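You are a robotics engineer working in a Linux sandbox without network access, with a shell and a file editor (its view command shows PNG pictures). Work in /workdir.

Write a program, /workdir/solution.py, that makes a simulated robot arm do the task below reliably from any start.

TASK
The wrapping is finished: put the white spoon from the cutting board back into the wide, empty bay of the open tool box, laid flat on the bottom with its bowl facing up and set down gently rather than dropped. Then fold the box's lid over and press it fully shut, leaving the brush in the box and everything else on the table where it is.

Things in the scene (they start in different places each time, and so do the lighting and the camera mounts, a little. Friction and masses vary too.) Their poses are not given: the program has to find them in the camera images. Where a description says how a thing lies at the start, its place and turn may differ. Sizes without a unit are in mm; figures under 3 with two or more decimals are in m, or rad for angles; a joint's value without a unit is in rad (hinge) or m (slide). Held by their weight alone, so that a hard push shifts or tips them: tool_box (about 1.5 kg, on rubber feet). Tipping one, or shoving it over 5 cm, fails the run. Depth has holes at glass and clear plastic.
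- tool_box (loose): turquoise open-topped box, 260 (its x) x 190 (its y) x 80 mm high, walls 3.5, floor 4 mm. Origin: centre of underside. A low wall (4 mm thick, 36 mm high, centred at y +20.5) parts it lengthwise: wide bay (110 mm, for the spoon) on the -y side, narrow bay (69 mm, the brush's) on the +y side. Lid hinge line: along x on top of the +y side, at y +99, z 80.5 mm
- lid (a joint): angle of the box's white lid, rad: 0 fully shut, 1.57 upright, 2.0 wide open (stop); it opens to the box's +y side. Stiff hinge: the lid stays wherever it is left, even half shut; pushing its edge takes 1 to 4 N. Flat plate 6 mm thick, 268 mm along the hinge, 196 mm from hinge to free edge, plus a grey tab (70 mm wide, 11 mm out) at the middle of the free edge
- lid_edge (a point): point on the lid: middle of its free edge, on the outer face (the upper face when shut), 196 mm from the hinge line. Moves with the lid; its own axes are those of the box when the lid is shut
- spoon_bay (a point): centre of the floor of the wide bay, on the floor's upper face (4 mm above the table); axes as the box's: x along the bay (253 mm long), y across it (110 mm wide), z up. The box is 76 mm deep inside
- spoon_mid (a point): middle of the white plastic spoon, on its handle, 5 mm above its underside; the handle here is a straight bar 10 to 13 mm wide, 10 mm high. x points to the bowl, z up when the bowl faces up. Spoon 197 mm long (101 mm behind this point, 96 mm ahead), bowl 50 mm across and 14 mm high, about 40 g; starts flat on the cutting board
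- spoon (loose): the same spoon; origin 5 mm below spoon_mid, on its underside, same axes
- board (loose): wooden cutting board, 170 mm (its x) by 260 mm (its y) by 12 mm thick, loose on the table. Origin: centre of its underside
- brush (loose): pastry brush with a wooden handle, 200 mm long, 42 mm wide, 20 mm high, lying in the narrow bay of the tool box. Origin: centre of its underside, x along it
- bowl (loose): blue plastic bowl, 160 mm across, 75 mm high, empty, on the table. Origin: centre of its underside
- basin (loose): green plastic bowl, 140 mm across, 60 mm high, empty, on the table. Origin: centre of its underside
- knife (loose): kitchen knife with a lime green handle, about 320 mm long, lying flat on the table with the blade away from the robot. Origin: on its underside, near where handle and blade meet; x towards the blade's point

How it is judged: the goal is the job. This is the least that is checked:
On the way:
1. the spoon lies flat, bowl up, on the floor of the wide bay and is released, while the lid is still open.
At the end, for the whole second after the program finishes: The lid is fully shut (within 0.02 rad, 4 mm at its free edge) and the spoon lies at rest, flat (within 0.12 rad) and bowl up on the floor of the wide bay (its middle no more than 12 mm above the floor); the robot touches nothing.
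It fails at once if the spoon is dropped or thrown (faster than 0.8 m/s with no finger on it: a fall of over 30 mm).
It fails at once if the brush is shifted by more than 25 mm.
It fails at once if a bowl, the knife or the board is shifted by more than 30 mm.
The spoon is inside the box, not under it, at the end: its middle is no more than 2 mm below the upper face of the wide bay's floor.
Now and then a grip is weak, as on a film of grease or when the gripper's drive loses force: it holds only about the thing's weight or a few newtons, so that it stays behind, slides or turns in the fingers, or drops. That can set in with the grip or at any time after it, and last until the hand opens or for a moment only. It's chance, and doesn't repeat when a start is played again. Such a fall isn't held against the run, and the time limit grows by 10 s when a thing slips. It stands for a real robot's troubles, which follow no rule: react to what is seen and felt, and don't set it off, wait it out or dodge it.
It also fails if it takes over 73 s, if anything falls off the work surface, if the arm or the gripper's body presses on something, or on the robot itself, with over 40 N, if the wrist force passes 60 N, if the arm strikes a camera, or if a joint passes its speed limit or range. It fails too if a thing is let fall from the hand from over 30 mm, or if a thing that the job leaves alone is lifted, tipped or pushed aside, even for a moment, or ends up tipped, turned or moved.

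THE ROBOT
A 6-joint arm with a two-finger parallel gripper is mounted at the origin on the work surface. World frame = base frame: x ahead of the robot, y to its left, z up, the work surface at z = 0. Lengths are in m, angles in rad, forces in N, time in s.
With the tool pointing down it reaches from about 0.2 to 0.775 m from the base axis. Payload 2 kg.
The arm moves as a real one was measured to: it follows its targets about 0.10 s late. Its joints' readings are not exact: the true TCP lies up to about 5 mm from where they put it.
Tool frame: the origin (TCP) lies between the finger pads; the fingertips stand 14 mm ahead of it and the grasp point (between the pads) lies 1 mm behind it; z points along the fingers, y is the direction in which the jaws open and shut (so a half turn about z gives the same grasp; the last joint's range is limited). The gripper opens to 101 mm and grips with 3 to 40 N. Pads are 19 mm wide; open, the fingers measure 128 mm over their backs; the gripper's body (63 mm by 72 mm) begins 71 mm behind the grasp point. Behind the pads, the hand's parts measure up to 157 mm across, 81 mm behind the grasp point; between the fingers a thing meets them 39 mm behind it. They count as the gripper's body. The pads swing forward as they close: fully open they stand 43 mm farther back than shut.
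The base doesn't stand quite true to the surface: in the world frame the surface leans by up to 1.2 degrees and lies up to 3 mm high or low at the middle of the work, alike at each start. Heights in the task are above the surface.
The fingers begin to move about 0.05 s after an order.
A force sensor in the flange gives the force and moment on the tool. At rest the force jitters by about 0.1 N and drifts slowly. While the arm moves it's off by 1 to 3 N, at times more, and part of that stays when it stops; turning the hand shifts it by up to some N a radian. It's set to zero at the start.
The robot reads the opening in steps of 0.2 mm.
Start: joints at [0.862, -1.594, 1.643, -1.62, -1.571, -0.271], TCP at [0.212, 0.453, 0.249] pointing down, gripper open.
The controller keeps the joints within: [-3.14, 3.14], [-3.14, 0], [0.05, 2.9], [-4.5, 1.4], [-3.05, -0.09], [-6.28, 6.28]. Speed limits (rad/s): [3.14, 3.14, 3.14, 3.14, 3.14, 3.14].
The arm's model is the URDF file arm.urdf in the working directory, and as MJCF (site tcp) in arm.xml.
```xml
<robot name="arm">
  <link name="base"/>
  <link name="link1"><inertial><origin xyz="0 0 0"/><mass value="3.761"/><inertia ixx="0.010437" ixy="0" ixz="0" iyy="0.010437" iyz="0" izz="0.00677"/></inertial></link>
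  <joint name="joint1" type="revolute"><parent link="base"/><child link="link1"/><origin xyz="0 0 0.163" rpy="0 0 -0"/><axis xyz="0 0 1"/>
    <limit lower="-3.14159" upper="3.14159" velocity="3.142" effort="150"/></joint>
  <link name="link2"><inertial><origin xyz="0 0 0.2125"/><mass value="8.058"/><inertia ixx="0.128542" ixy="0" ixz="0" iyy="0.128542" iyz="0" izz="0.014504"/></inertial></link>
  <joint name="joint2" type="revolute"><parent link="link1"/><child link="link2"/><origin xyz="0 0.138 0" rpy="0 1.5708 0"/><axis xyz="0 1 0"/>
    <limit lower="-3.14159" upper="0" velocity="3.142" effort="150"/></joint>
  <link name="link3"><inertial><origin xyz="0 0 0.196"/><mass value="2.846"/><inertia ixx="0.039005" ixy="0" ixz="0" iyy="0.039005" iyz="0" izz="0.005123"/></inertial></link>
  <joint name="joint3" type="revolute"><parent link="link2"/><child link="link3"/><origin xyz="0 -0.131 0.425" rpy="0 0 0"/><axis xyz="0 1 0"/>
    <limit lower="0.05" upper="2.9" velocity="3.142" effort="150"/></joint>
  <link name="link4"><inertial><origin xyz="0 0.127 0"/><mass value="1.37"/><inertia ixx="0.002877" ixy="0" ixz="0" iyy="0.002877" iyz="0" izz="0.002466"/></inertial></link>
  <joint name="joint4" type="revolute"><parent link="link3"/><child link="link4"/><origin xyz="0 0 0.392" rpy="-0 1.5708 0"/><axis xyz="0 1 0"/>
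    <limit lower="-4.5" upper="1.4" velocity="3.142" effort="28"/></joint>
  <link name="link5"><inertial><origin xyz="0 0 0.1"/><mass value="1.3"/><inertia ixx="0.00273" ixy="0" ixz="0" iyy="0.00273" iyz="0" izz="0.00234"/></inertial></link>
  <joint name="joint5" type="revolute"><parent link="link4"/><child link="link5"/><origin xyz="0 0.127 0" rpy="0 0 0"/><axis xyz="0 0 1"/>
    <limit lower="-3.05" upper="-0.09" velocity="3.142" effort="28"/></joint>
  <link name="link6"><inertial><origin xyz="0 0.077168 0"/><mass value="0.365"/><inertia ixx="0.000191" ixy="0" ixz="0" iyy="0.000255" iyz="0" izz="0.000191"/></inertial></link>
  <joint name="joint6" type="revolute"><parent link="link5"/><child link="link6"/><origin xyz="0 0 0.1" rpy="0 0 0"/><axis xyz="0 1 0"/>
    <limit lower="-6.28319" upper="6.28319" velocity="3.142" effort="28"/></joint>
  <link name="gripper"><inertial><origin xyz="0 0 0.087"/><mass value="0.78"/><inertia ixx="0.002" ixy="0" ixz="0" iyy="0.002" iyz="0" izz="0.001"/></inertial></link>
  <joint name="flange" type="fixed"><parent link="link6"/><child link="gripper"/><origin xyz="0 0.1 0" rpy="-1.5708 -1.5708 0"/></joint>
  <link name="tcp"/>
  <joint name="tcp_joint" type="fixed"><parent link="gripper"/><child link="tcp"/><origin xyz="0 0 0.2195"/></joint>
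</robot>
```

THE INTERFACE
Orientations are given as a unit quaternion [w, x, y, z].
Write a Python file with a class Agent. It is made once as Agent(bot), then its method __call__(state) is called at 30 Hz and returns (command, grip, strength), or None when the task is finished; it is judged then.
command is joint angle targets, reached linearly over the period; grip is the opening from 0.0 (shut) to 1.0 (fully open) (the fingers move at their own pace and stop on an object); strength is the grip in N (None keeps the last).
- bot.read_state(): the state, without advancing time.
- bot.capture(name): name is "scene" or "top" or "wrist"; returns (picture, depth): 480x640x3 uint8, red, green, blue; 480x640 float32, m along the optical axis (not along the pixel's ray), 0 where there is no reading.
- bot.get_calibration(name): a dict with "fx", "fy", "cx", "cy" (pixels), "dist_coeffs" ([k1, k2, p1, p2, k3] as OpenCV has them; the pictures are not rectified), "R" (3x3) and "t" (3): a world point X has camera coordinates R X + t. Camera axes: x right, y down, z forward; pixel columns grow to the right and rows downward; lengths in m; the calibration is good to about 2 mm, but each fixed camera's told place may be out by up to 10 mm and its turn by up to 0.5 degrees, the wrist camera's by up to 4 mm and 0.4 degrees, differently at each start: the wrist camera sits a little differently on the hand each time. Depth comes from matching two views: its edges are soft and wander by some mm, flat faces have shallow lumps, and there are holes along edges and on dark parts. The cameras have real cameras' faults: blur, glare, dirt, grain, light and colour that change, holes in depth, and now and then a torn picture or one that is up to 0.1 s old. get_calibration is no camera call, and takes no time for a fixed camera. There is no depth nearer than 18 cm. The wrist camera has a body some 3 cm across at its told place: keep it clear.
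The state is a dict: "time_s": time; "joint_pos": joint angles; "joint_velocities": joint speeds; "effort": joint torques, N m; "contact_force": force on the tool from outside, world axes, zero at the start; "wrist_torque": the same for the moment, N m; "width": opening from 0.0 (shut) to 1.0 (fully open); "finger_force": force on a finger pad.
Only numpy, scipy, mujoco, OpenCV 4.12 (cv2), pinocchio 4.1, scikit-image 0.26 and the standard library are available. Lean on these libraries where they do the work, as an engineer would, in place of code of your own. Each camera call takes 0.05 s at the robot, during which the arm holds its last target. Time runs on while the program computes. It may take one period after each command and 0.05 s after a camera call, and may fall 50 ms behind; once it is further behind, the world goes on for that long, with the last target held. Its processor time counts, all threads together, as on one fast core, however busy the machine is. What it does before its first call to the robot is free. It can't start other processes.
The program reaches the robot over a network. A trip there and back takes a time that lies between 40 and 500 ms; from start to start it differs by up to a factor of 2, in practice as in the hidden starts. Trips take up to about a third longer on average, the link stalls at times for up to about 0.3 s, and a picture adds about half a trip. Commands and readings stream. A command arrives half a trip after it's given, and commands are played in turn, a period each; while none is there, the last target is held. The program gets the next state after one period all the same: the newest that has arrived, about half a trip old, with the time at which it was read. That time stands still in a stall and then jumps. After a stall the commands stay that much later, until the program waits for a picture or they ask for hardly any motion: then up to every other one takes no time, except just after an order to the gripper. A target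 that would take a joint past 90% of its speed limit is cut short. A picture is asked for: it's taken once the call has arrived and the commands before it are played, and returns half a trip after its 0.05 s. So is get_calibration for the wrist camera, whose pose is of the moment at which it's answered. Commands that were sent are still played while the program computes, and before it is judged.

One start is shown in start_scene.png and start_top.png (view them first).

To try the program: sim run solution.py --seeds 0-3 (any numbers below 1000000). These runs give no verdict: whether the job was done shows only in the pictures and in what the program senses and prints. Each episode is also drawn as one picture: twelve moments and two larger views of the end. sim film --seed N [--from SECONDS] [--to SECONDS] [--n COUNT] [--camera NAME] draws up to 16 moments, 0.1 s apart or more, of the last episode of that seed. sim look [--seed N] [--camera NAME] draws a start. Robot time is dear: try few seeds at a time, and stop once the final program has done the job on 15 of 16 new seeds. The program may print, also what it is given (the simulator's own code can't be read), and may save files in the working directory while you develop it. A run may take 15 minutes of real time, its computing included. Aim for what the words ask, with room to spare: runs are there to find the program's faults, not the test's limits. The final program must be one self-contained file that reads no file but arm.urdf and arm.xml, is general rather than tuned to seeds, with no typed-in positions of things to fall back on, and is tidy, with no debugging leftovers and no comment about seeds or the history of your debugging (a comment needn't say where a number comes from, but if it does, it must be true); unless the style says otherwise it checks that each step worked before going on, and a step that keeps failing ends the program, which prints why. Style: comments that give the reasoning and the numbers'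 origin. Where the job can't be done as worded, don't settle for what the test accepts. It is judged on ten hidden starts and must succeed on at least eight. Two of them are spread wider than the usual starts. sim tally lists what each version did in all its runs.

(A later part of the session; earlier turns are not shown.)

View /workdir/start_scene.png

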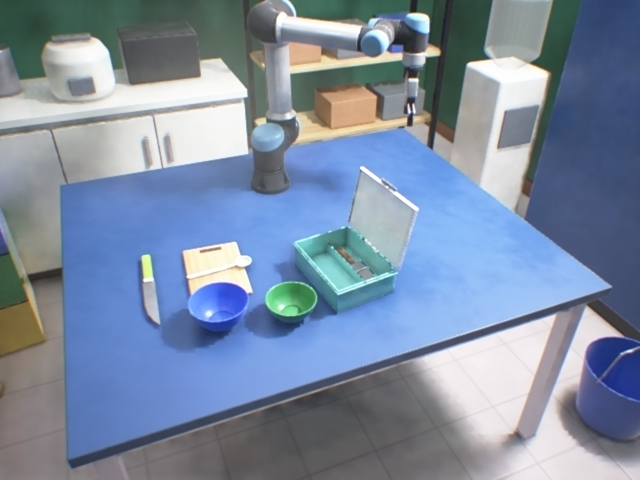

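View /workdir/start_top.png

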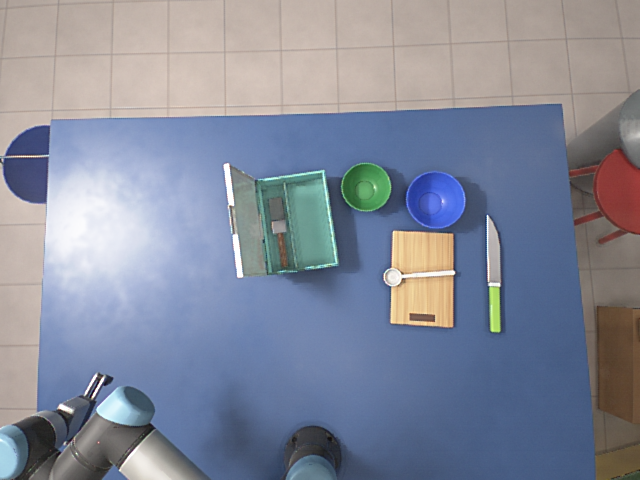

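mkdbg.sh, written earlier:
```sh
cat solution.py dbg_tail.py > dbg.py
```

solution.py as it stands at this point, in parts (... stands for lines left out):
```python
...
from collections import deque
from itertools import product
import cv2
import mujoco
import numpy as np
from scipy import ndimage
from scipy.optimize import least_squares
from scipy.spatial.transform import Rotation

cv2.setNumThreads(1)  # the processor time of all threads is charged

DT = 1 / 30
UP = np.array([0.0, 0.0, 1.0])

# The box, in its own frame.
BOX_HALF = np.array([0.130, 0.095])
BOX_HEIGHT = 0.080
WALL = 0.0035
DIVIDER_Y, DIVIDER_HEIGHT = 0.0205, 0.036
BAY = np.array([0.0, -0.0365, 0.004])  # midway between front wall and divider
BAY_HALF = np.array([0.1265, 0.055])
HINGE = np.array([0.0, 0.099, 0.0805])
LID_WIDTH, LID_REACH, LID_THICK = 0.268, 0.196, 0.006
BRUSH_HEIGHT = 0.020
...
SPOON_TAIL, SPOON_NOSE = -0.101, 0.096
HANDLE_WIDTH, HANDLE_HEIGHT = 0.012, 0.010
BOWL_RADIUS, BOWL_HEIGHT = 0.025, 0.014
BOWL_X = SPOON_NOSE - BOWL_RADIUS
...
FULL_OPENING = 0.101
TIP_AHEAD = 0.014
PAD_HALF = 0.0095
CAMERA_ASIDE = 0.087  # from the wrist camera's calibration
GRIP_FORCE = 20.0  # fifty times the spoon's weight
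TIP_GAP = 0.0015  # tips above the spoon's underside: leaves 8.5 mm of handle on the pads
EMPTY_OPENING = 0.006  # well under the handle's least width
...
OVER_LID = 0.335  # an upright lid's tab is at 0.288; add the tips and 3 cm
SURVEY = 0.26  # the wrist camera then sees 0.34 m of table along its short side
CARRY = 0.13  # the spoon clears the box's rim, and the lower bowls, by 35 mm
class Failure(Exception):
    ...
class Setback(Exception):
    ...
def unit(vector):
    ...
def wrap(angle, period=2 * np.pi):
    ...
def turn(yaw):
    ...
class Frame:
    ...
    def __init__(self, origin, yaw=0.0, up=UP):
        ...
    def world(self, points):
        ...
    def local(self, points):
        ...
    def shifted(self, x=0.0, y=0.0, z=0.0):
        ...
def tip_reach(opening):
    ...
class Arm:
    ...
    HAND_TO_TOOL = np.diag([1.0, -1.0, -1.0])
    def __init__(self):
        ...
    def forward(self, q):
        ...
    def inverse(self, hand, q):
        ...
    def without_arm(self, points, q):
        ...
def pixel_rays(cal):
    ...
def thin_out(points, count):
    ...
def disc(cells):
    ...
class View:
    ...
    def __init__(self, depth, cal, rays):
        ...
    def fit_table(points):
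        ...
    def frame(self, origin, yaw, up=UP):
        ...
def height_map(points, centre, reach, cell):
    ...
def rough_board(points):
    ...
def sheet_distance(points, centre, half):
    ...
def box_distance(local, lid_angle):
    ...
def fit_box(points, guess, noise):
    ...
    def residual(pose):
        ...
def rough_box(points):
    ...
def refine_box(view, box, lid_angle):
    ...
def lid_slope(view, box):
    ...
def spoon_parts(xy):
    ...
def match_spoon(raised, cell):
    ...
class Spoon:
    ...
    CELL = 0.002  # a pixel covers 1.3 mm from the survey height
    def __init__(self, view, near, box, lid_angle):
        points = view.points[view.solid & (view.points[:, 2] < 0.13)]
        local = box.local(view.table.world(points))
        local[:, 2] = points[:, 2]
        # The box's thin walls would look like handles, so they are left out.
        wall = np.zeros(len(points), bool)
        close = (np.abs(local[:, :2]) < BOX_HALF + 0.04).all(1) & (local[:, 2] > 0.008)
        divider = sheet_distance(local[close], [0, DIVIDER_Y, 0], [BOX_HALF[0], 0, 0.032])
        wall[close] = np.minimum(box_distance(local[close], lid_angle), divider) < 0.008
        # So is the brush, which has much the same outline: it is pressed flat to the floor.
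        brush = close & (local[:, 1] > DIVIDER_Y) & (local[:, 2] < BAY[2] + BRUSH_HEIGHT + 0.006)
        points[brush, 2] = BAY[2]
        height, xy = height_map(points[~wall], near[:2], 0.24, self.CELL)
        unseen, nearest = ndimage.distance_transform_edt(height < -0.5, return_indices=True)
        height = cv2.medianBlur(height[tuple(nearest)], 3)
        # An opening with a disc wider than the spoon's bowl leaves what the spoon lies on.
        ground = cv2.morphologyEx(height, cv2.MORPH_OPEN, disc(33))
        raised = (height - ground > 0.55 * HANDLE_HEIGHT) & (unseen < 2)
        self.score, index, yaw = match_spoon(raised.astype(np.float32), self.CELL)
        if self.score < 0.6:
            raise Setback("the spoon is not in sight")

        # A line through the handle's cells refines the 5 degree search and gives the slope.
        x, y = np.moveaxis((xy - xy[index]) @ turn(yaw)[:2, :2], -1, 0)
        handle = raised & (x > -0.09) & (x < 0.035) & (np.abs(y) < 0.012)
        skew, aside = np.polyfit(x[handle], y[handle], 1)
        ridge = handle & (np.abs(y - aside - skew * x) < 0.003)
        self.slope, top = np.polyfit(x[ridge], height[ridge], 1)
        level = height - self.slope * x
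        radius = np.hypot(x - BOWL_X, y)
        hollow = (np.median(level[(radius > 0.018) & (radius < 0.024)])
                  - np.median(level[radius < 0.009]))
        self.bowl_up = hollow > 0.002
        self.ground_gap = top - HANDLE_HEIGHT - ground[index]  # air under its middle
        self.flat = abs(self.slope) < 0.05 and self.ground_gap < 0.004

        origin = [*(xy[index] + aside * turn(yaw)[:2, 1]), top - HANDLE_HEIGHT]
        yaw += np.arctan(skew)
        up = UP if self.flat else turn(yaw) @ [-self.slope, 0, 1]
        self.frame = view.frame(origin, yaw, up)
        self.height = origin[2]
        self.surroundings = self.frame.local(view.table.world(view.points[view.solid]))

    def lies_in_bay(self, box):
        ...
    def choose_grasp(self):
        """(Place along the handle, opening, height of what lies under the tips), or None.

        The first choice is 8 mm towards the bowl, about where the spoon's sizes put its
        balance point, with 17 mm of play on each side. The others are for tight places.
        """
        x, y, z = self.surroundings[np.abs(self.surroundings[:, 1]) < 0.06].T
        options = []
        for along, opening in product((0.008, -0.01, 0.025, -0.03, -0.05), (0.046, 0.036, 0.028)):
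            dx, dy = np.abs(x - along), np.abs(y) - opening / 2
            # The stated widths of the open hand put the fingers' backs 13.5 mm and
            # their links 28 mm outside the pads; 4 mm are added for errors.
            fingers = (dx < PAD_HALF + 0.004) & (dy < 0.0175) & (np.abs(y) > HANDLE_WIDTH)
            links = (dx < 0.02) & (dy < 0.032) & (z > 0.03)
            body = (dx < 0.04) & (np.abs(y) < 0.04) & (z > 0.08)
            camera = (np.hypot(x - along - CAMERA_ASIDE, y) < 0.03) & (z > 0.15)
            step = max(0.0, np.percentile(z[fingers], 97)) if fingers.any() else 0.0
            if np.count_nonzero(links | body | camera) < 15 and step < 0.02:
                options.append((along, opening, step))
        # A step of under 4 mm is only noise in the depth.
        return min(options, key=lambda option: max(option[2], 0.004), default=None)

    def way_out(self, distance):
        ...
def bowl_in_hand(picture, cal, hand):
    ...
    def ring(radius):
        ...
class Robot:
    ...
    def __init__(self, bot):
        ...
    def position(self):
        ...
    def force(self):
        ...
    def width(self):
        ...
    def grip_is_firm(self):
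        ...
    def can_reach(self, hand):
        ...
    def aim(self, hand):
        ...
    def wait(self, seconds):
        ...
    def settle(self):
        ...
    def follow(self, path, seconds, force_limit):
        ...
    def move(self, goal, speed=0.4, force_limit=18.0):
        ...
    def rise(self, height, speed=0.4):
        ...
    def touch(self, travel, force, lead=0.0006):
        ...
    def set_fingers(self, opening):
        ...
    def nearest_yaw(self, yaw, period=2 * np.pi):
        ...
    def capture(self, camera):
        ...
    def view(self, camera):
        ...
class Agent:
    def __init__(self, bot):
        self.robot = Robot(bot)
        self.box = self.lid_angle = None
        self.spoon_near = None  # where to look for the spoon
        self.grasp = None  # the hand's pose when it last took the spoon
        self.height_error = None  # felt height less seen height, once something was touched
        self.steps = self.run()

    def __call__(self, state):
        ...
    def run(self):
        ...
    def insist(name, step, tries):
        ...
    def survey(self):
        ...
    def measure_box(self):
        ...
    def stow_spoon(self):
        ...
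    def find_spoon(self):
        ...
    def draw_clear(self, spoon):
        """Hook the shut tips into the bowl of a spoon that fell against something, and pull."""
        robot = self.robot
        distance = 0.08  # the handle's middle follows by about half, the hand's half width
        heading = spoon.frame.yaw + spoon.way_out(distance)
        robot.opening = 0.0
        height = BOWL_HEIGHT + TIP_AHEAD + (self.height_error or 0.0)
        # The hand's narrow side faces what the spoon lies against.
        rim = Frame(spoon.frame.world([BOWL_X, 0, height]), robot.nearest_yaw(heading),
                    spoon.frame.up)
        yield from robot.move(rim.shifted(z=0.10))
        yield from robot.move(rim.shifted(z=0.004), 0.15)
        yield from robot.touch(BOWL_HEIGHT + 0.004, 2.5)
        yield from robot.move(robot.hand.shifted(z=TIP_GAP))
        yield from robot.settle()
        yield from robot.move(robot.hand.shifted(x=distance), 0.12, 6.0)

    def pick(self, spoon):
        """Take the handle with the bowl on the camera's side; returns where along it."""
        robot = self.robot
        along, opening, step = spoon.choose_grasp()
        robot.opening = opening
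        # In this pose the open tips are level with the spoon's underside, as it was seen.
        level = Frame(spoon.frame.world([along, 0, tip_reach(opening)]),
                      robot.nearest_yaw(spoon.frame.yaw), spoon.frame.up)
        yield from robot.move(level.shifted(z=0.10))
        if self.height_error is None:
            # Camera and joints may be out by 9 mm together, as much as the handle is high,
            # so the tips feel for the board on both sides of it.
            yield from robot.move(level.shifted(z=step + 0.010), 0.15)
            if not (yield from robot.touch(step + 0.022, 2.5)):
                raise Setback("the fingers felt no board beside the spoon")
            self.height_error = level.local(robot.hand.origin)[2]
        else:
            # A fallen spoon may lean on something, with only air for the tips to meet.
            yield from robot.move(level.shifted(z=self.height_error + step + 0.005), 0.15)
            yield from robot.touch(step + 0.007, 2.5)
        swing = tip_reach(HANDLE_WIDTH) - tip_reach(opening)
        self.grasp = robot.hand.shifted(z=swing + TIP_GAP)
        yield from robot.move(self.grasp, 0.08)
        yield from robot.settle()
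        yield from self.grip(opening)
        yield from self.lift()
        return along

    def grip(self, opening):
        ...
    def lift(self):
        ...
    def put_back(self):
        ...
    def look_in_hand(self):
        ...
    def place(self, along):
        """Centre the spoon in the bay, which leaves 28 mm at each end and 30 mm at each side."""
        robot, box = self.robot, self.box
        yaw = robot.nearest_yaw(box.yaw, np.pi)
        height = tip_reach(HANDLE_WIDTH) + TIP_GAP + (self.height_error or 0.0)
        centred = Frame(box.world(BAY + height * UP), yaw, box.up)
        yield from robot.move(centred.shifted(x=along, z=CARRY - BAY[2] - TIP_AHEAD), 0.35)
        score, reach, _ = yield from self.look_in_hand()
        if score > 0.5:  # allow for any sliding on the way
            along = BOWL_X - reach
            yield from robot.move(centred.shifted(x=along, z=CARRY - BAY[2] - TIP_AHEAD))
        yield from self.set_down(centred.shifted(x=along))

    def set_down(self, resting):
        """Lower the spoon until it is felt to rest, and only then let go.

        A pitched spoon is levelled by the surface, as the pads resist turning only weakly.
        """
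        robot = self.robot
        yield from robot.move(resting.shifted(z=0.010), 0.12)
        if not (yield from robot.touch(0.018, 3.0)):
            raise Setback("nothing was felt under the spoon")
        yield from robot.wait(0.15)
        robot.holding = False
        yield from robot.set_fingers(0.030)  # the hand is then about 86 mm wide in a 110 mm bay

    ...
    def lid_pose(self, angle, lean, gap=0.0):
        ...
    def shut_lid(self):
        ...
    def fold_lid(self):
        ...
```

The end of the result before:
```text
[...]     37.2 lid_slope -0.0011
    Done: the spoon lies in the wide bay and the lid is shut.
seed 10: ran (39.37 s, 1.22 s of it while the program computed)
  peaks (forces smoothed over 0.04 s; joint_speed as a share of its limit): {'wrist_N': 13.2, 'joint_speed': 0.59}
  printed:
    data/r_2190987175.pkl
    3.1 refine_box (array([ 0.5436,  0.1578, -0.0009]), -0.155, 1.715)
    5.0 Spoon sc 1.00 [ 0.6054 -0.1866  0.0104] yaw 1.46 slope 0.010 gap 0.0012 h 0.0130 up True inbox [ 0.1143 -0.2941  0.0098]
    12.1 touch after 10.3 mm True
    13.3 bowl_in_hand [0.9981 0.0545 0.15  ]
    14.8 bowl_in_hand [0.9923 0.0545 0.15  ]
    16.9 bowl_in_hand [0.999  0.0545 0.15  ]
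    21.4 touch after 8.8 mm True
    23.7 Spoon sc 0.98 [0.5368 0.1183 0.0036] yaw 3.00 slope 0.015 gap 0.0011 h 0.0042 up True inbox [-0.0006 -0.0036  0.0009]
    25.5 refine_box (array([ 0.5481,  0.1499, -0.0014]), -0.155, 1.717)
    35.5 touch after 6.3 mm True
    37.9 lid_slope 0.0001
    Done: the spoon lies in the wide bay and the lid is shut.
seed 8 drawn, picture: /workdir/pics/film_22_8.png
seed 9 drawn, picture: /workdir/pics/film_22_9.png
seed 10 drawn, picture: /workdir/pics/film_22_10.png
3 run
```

```bash
cd /workdir; python3 - <<'E'
s=open('solution.py').read()
def R(a,b):
    global s
    assert s.count(a)==1,a
    s=s.replace(a,b)
i=s.index("        if self.height_error is None:");j=s.index("        swing =")
s=s[:i]+'''        yield from robot.move(level.shifted(z=self.height_error + step + 0.009), 0.15)
        if spoon.flat:
            # Camera and joints may be out by 9 mm together, nearly the handle's height,
            # so the tips feel for the surface on both sides of it.
            if not (yield from robot.touch(step + 0.028, 2.5)):
                raise Setback("the fingers felt no surface beside the spoon")
            if step < DEPTH_NOISE:
                self.height_error = level.local(robot.hand.origin)[2]
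        else:
            # A fallen spoon may lean on something, with only air for the tips to meet.
            yield from robot.touch(step + 0.011, 2.5)
'''+s[j:]
s=s.replace("(self.height_error or 0.0)","self.height_error").replace("self.height_error or 0.0","self.height_error")
R("self.height_error = None  # felt height less seen height, once something was touched","self.height_error = 0.0  # felt height less seen height")
R("""        # A step of under 4 mm is only noise in the depth.
""","")
R("max(option[2], 0.004)","max(option[2], DEPTH_NOISE)")
R("self.ground_gap < 0.004","self.ground_gap < DEPTH_NOISE")
R("UP = np.array([0.0, 0.0, 1.0])\n","UP = np.array([0.0, 0.0, 1.0])\nDEPTH_NOISE = 0.004  # a smaller difference of height in a wrist view is not trusted\n")
R("A pitched spoon is levelled by the surface, as the pads resist turning only weakly.","The last 10 mm are crept, in case the spoon has slid down the pads.")
open('solution.py','w').write(s)
E
sh mkdbg.sh; sim run solution.py --seeds 100-107
```

```text
seed 100: ran (39.75 s, 1.21 s of it while the program computed)
  peaks (forces smoothed over 0.04 s; joint_speed as a share of its limit): {'wrist_N': 12.26, 'joint_speed': 0.51}
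  printed:
    Done: the spoon lies in the wide bay and the lid is shut.
seed 101: ran (41.05 s, 1.23 s of it while the program computed)
  peaks (forces smoothed over 0.04 s; joint_speed as a share of its limit): {'wrist_N': 13.73, 'joint_speed': 0.61}
  printed:
    Done: the spoon lies in the wide bay and the lid is shut.
seed 102: ran (40.68 s, 1.21 s of it while the program computed)
  peaks (forces smoothed over 0.04 s; joint_speed as a share of its limit): {'wrist_N': 14.78, 'joint_speed': 0.53}
  printed:
    Done: the spoon lies in the wide bay and the lid is shut.
seed 103: ran (46.25 s, 1.09 s of it while the program computed)
  peaks (forces smoothed over 0.04 s; joint_speed as a share of its limit): {'wrist_N': 14.77, 'joint_speed': 0.53}
  printed:
    Done: the spoon lies in the wide bay and the lid is shut.
seed 104: ran (45.28 s, 1.08 s of it while the program computed)
  peaks (forces smoothed over 0.04 s; joint_speed as a share of its limit): {'wrist_N': 11.87, 'joint_speed': 0.55}
  printed:
    Done: the spoon lies in the wide bay and the lid is shut.
seed 105: ran (46.63 s, 1.26 s of it while the program computed)
  peaks (forces smoothed over 0.04 s; joint_speed as a share of its limit): {'wrist_N': 11.92, 'joint_speed': 0.51}
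  printed:
    Done: the spoon lies in the wide bay and the lid is shut.
seed 106: ran (40.9 s, 1.2 s of it while the program computed)
  peaks (forces smoothed over 0.04 s; joint_speed as a share of its limit): {'wrist_N': 11.1, 'joint_speed': 0.3}
  printed:
    Done: the spoon lies in the wide bay and the lid is shut.
seed 107: ran (54.31 s, 1.66 s of it while the program computed)
  peaks (forces smoothed over 0.04 s; joint_speed as a share of its limit): {'wrist_N': 14.27, 'joint_speed': 0.5}
  printed:
    Setback while putting the spoon away: the grip has gone weak
    Done: the spoon lies in the wide bay and the lid is shut.
seed 100 drawn, picture: /workdir/pics/film_30_100.png
seed 101 drawn, picture: /workdir/pics/film_30_101.png
seed 102 drawn, picture: /workdir/pics/film_30_102.png
seed 103 drawn, picture: /workdir/pics/film_30_103.png
seed 104 drawn, picture: /workdir/pics/film_30_104.png
seed 105 drawn, picture: /workdir/pics/film_30_105.png
seed 106 drawn, picture: /workdir/pics/film_30_106.png
seed 107 drawn, picture: /workdir/pics/film_30_107.png
8 run
```

```bash
cd /workdir; sim run solution.py --seeds 108-115
```

View /workdir/pics/film_30_107.png

```text
seed 108: ran (42.42 s, 1.2 s of it while the program computed)
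  peaks (forces smoothed over 0.04 s; joint_speed as a share of its limit): {'wrist_N': 13.34, 'joint_speed': 0.49}
  printed:
    Done: the spoon lies in the wide bay and the lid is shut.
seed 109: ran (47.4 s, 1.15 s of it while the program computed)
  peaks (forces smoothed over 0.04 s; joint_speed as a share of its limit): {'wrist_N': 14.79, 'joint_speed': 0.53}
  printed:
    Done: the spoon lies in the wide bay and the lid is shut.
seed 110: ran (44.96 s, 1.18 s of it while the program computed)
  peaks (forces smoothed over 0.04 s; joint_speed as a share of its limit): {'wrist_N': 10.62, 'joint_speed': 0.58}
  printed:
    Done: the spoon lies in the wide bay and the lid is shut.
seed 111: ran (39.84 s, 1.21 s of it while the program computed)
  peaks (forces smoothed over 0.04 s; joint_speed as a share of its limit): {'wrist_N': 12.52, 'joint_speed': 0.42}
  printed:
    Done: the spoon lies in the wide bay and the lid is shut.
seed 112: ran (44.53 s, 1.03 s of it while the program computed)
  peaks (forces smoothed over 0.04 s; joint_speed as a share of its limit): {'wrist_N': 15.04, 'joint_speed': 0.59}
  printed:
    Done: the spoon lies in the wide bay and the lid is shut.
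seed 113: ran (40.43 s, 1.18 s of it while the program computed)
  peaks (forces smoothed over 0.04 s; joint_speed as a share of its limit): {'wrist_N': 12.63, 'joint_speed': 0.29}
  printed:
    Done: the spoon lies in the wide bay and the lid is shut.
seed 114: ran (39.08 s, 1.37 s of it while the program computed)
  peaks (forces smoothed over 0.04 s; joint_speed as a share of its limit): {'wrist_N': 13.2, 'joint_speed': 0.57}
  printed:
    Done: the spoon lies in the wide bay and the lid is shut.
seed 115: ran (38.01 s, 1.23 s of it while the program computed)
  peaks (forces smoothed over 0.04 s; joint_speed as a share of its limit): {'wrist_N': 12.65, 'joint_speed': 0.72}
  printed:
    Done: the spoon lies in the wide bay and the lid is shut.
seed 108 drawn, picture: /workdir/pics/film_38_108.png
seed 109 drawn, picture: /workdir/pics/film_38_109.png
seed 110 drawn, picture: /workdir/pics/film_38_110.png
seed 111 drawn, picture: /workdir/pics/film_38_111.png
seed 112 drawn, picture: /workdir/pics/film_38_112.png
seed 113 drawn, picture: /workdir/pics/film_38_113.png
seed 114 drawn, picture: /workdir/pics/film_38_114.png
seed 115 drawn, picture: /workdir/pics/film_38_115.png
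8 run
```

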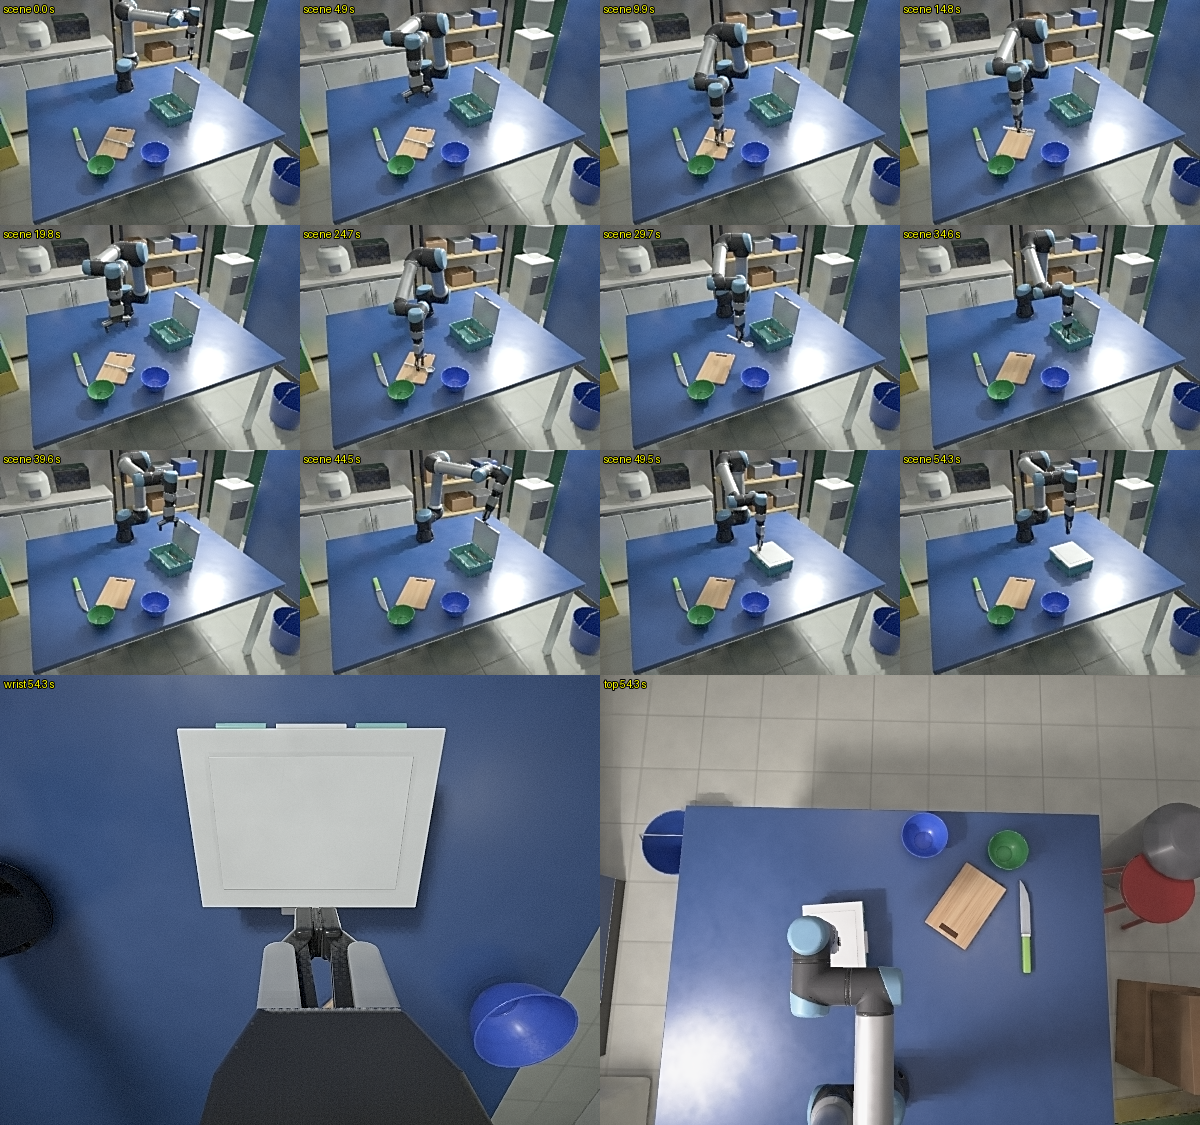

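```bash
cd /workdir; python3 -c "
import cv2,glob,numpy as np
T=[]
for s in range(100,116):
    im=cv2.imread(glob.glob(f'pics/film_*_{s}.png')[0])
    a,b=im[0:225,0:300],im[450:675,900:1200]
    d=cv2.resize(cv2.convertScaleAbs(cv2.absdiff(a,b),alpha=3)[50:200,40:240],(300,225))
    T.append(cv2.putText(np.hstack([d,cv2.resize(im[675:,:600],(300,225))]),str(s),(3,18),0,.6,(0,255,255),2))
T+=[T[0]*0]*2
cv2.imwrite('m.png',np.vstack([np.hstack(T[i:i+3]) for i in range(0,18,3)]))"; sim tally; rm -f inj*.py probe*.py base.py o.txt run1.txt
```

View /workdir/m.png

```text
version 1, probe0.py: 3 runs, on seeds 9-11; peak wrist force 0 N, highest fall 0 mm, largest shift of a thing to be left alone 0 mm
version 2, probe1.py: 2 runs, on seeds 10-11; peak wrist force 64 N, highest fall 0 mm, largest shift of a thing to be left alone 0 mm
version 3, probe1.py: 1 runs, on seeds 11; peak wrist force 32 N, highest fall 0 mm, largest shift of a thing to be left alone 0 mm
version 4, dbg.py: 7 runs, on seeds 2-7,11; peak wrist force 14 N, highest fall 0 mm, largest shift of a thing to be left alone 0 mm
version 5, injA.py: 1 runs, on seeds 5; peak wrist force 6 N, highest fall 72 mm, largest shift of a thing to be left alone 0 mm
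version 6, injB.py: 1 runs, on seeds 6; peak wrist force 11 N, highest fall 83 mm, largest shift of a thing to be left alone 0 mm
version 7, injA.py: 1 runs, on seeds 5; peak wrist force 12 N, highest fall 72 mm, largest shift of a thing to be left alone 0 mm
version 8, injA.py: 1 runs, on seeds 0; peak wrist force 12 N, highest fall 84 mm, largest shift of a thing to be left alone 0 mm
version 9, injC.py: 1 runs, on seeds 9; peak wrist force 10 N, highest fall 0 mm, largest shift of a thing to be left alone 0 mm
version 10, injD.py: 1 runs, on seeds 9; peak wrist force 8 N, highest fall 46 mm, largest shift of a thing to be left alone 0 mm
version 11, dbg.py: 3 runs, on seeds 8-10; peak wrist force 15 N, highest fall 0 mm, largest shift of a thing to be left alone 0 mm
version 12, solution.py as it stands: 16 runs, on seeds 100-115; peak wrist force 15 N, highest fall 0 mm, largest shift of a thing to be left alone 0 mm
```

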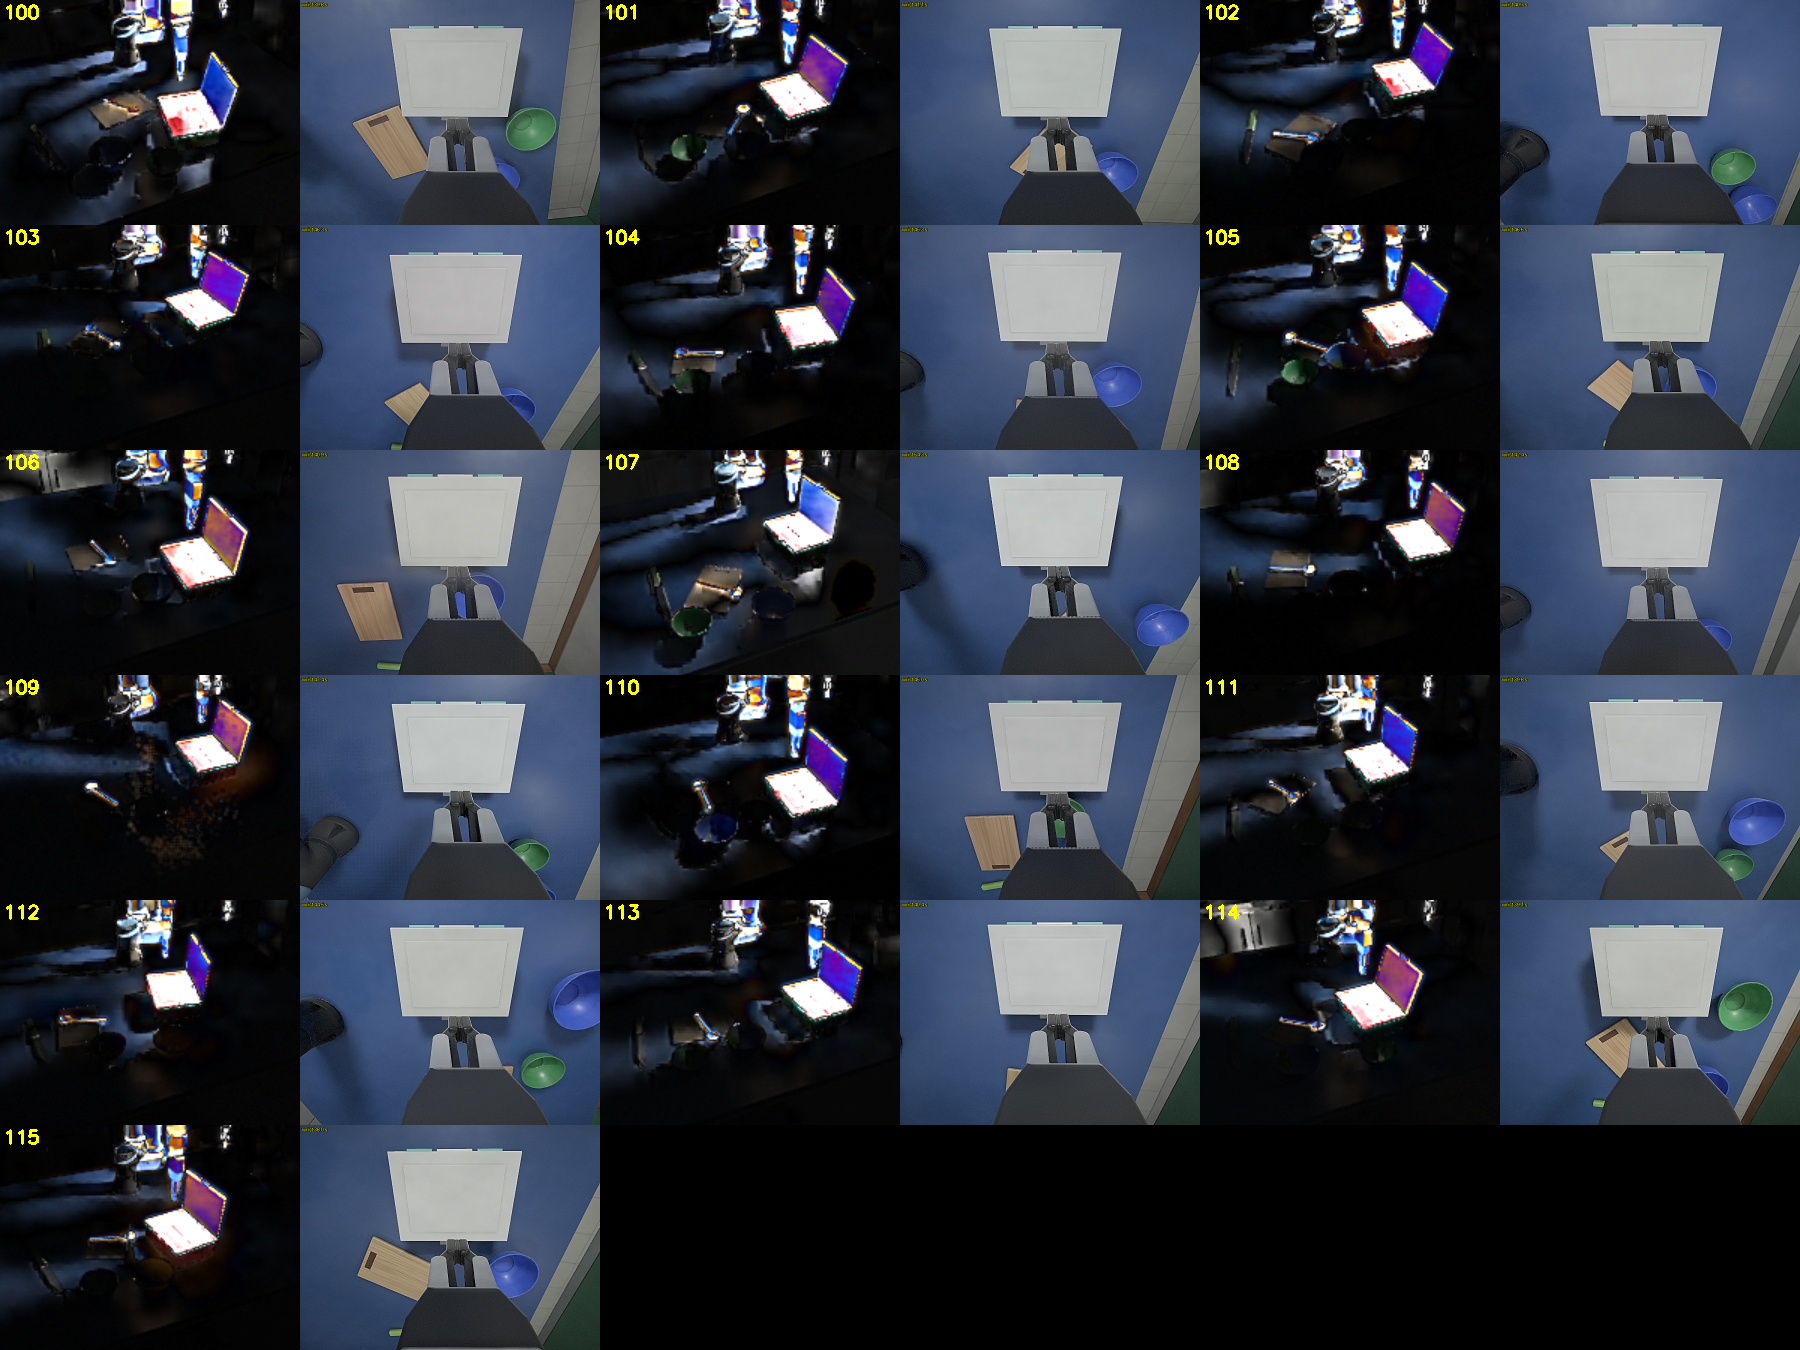

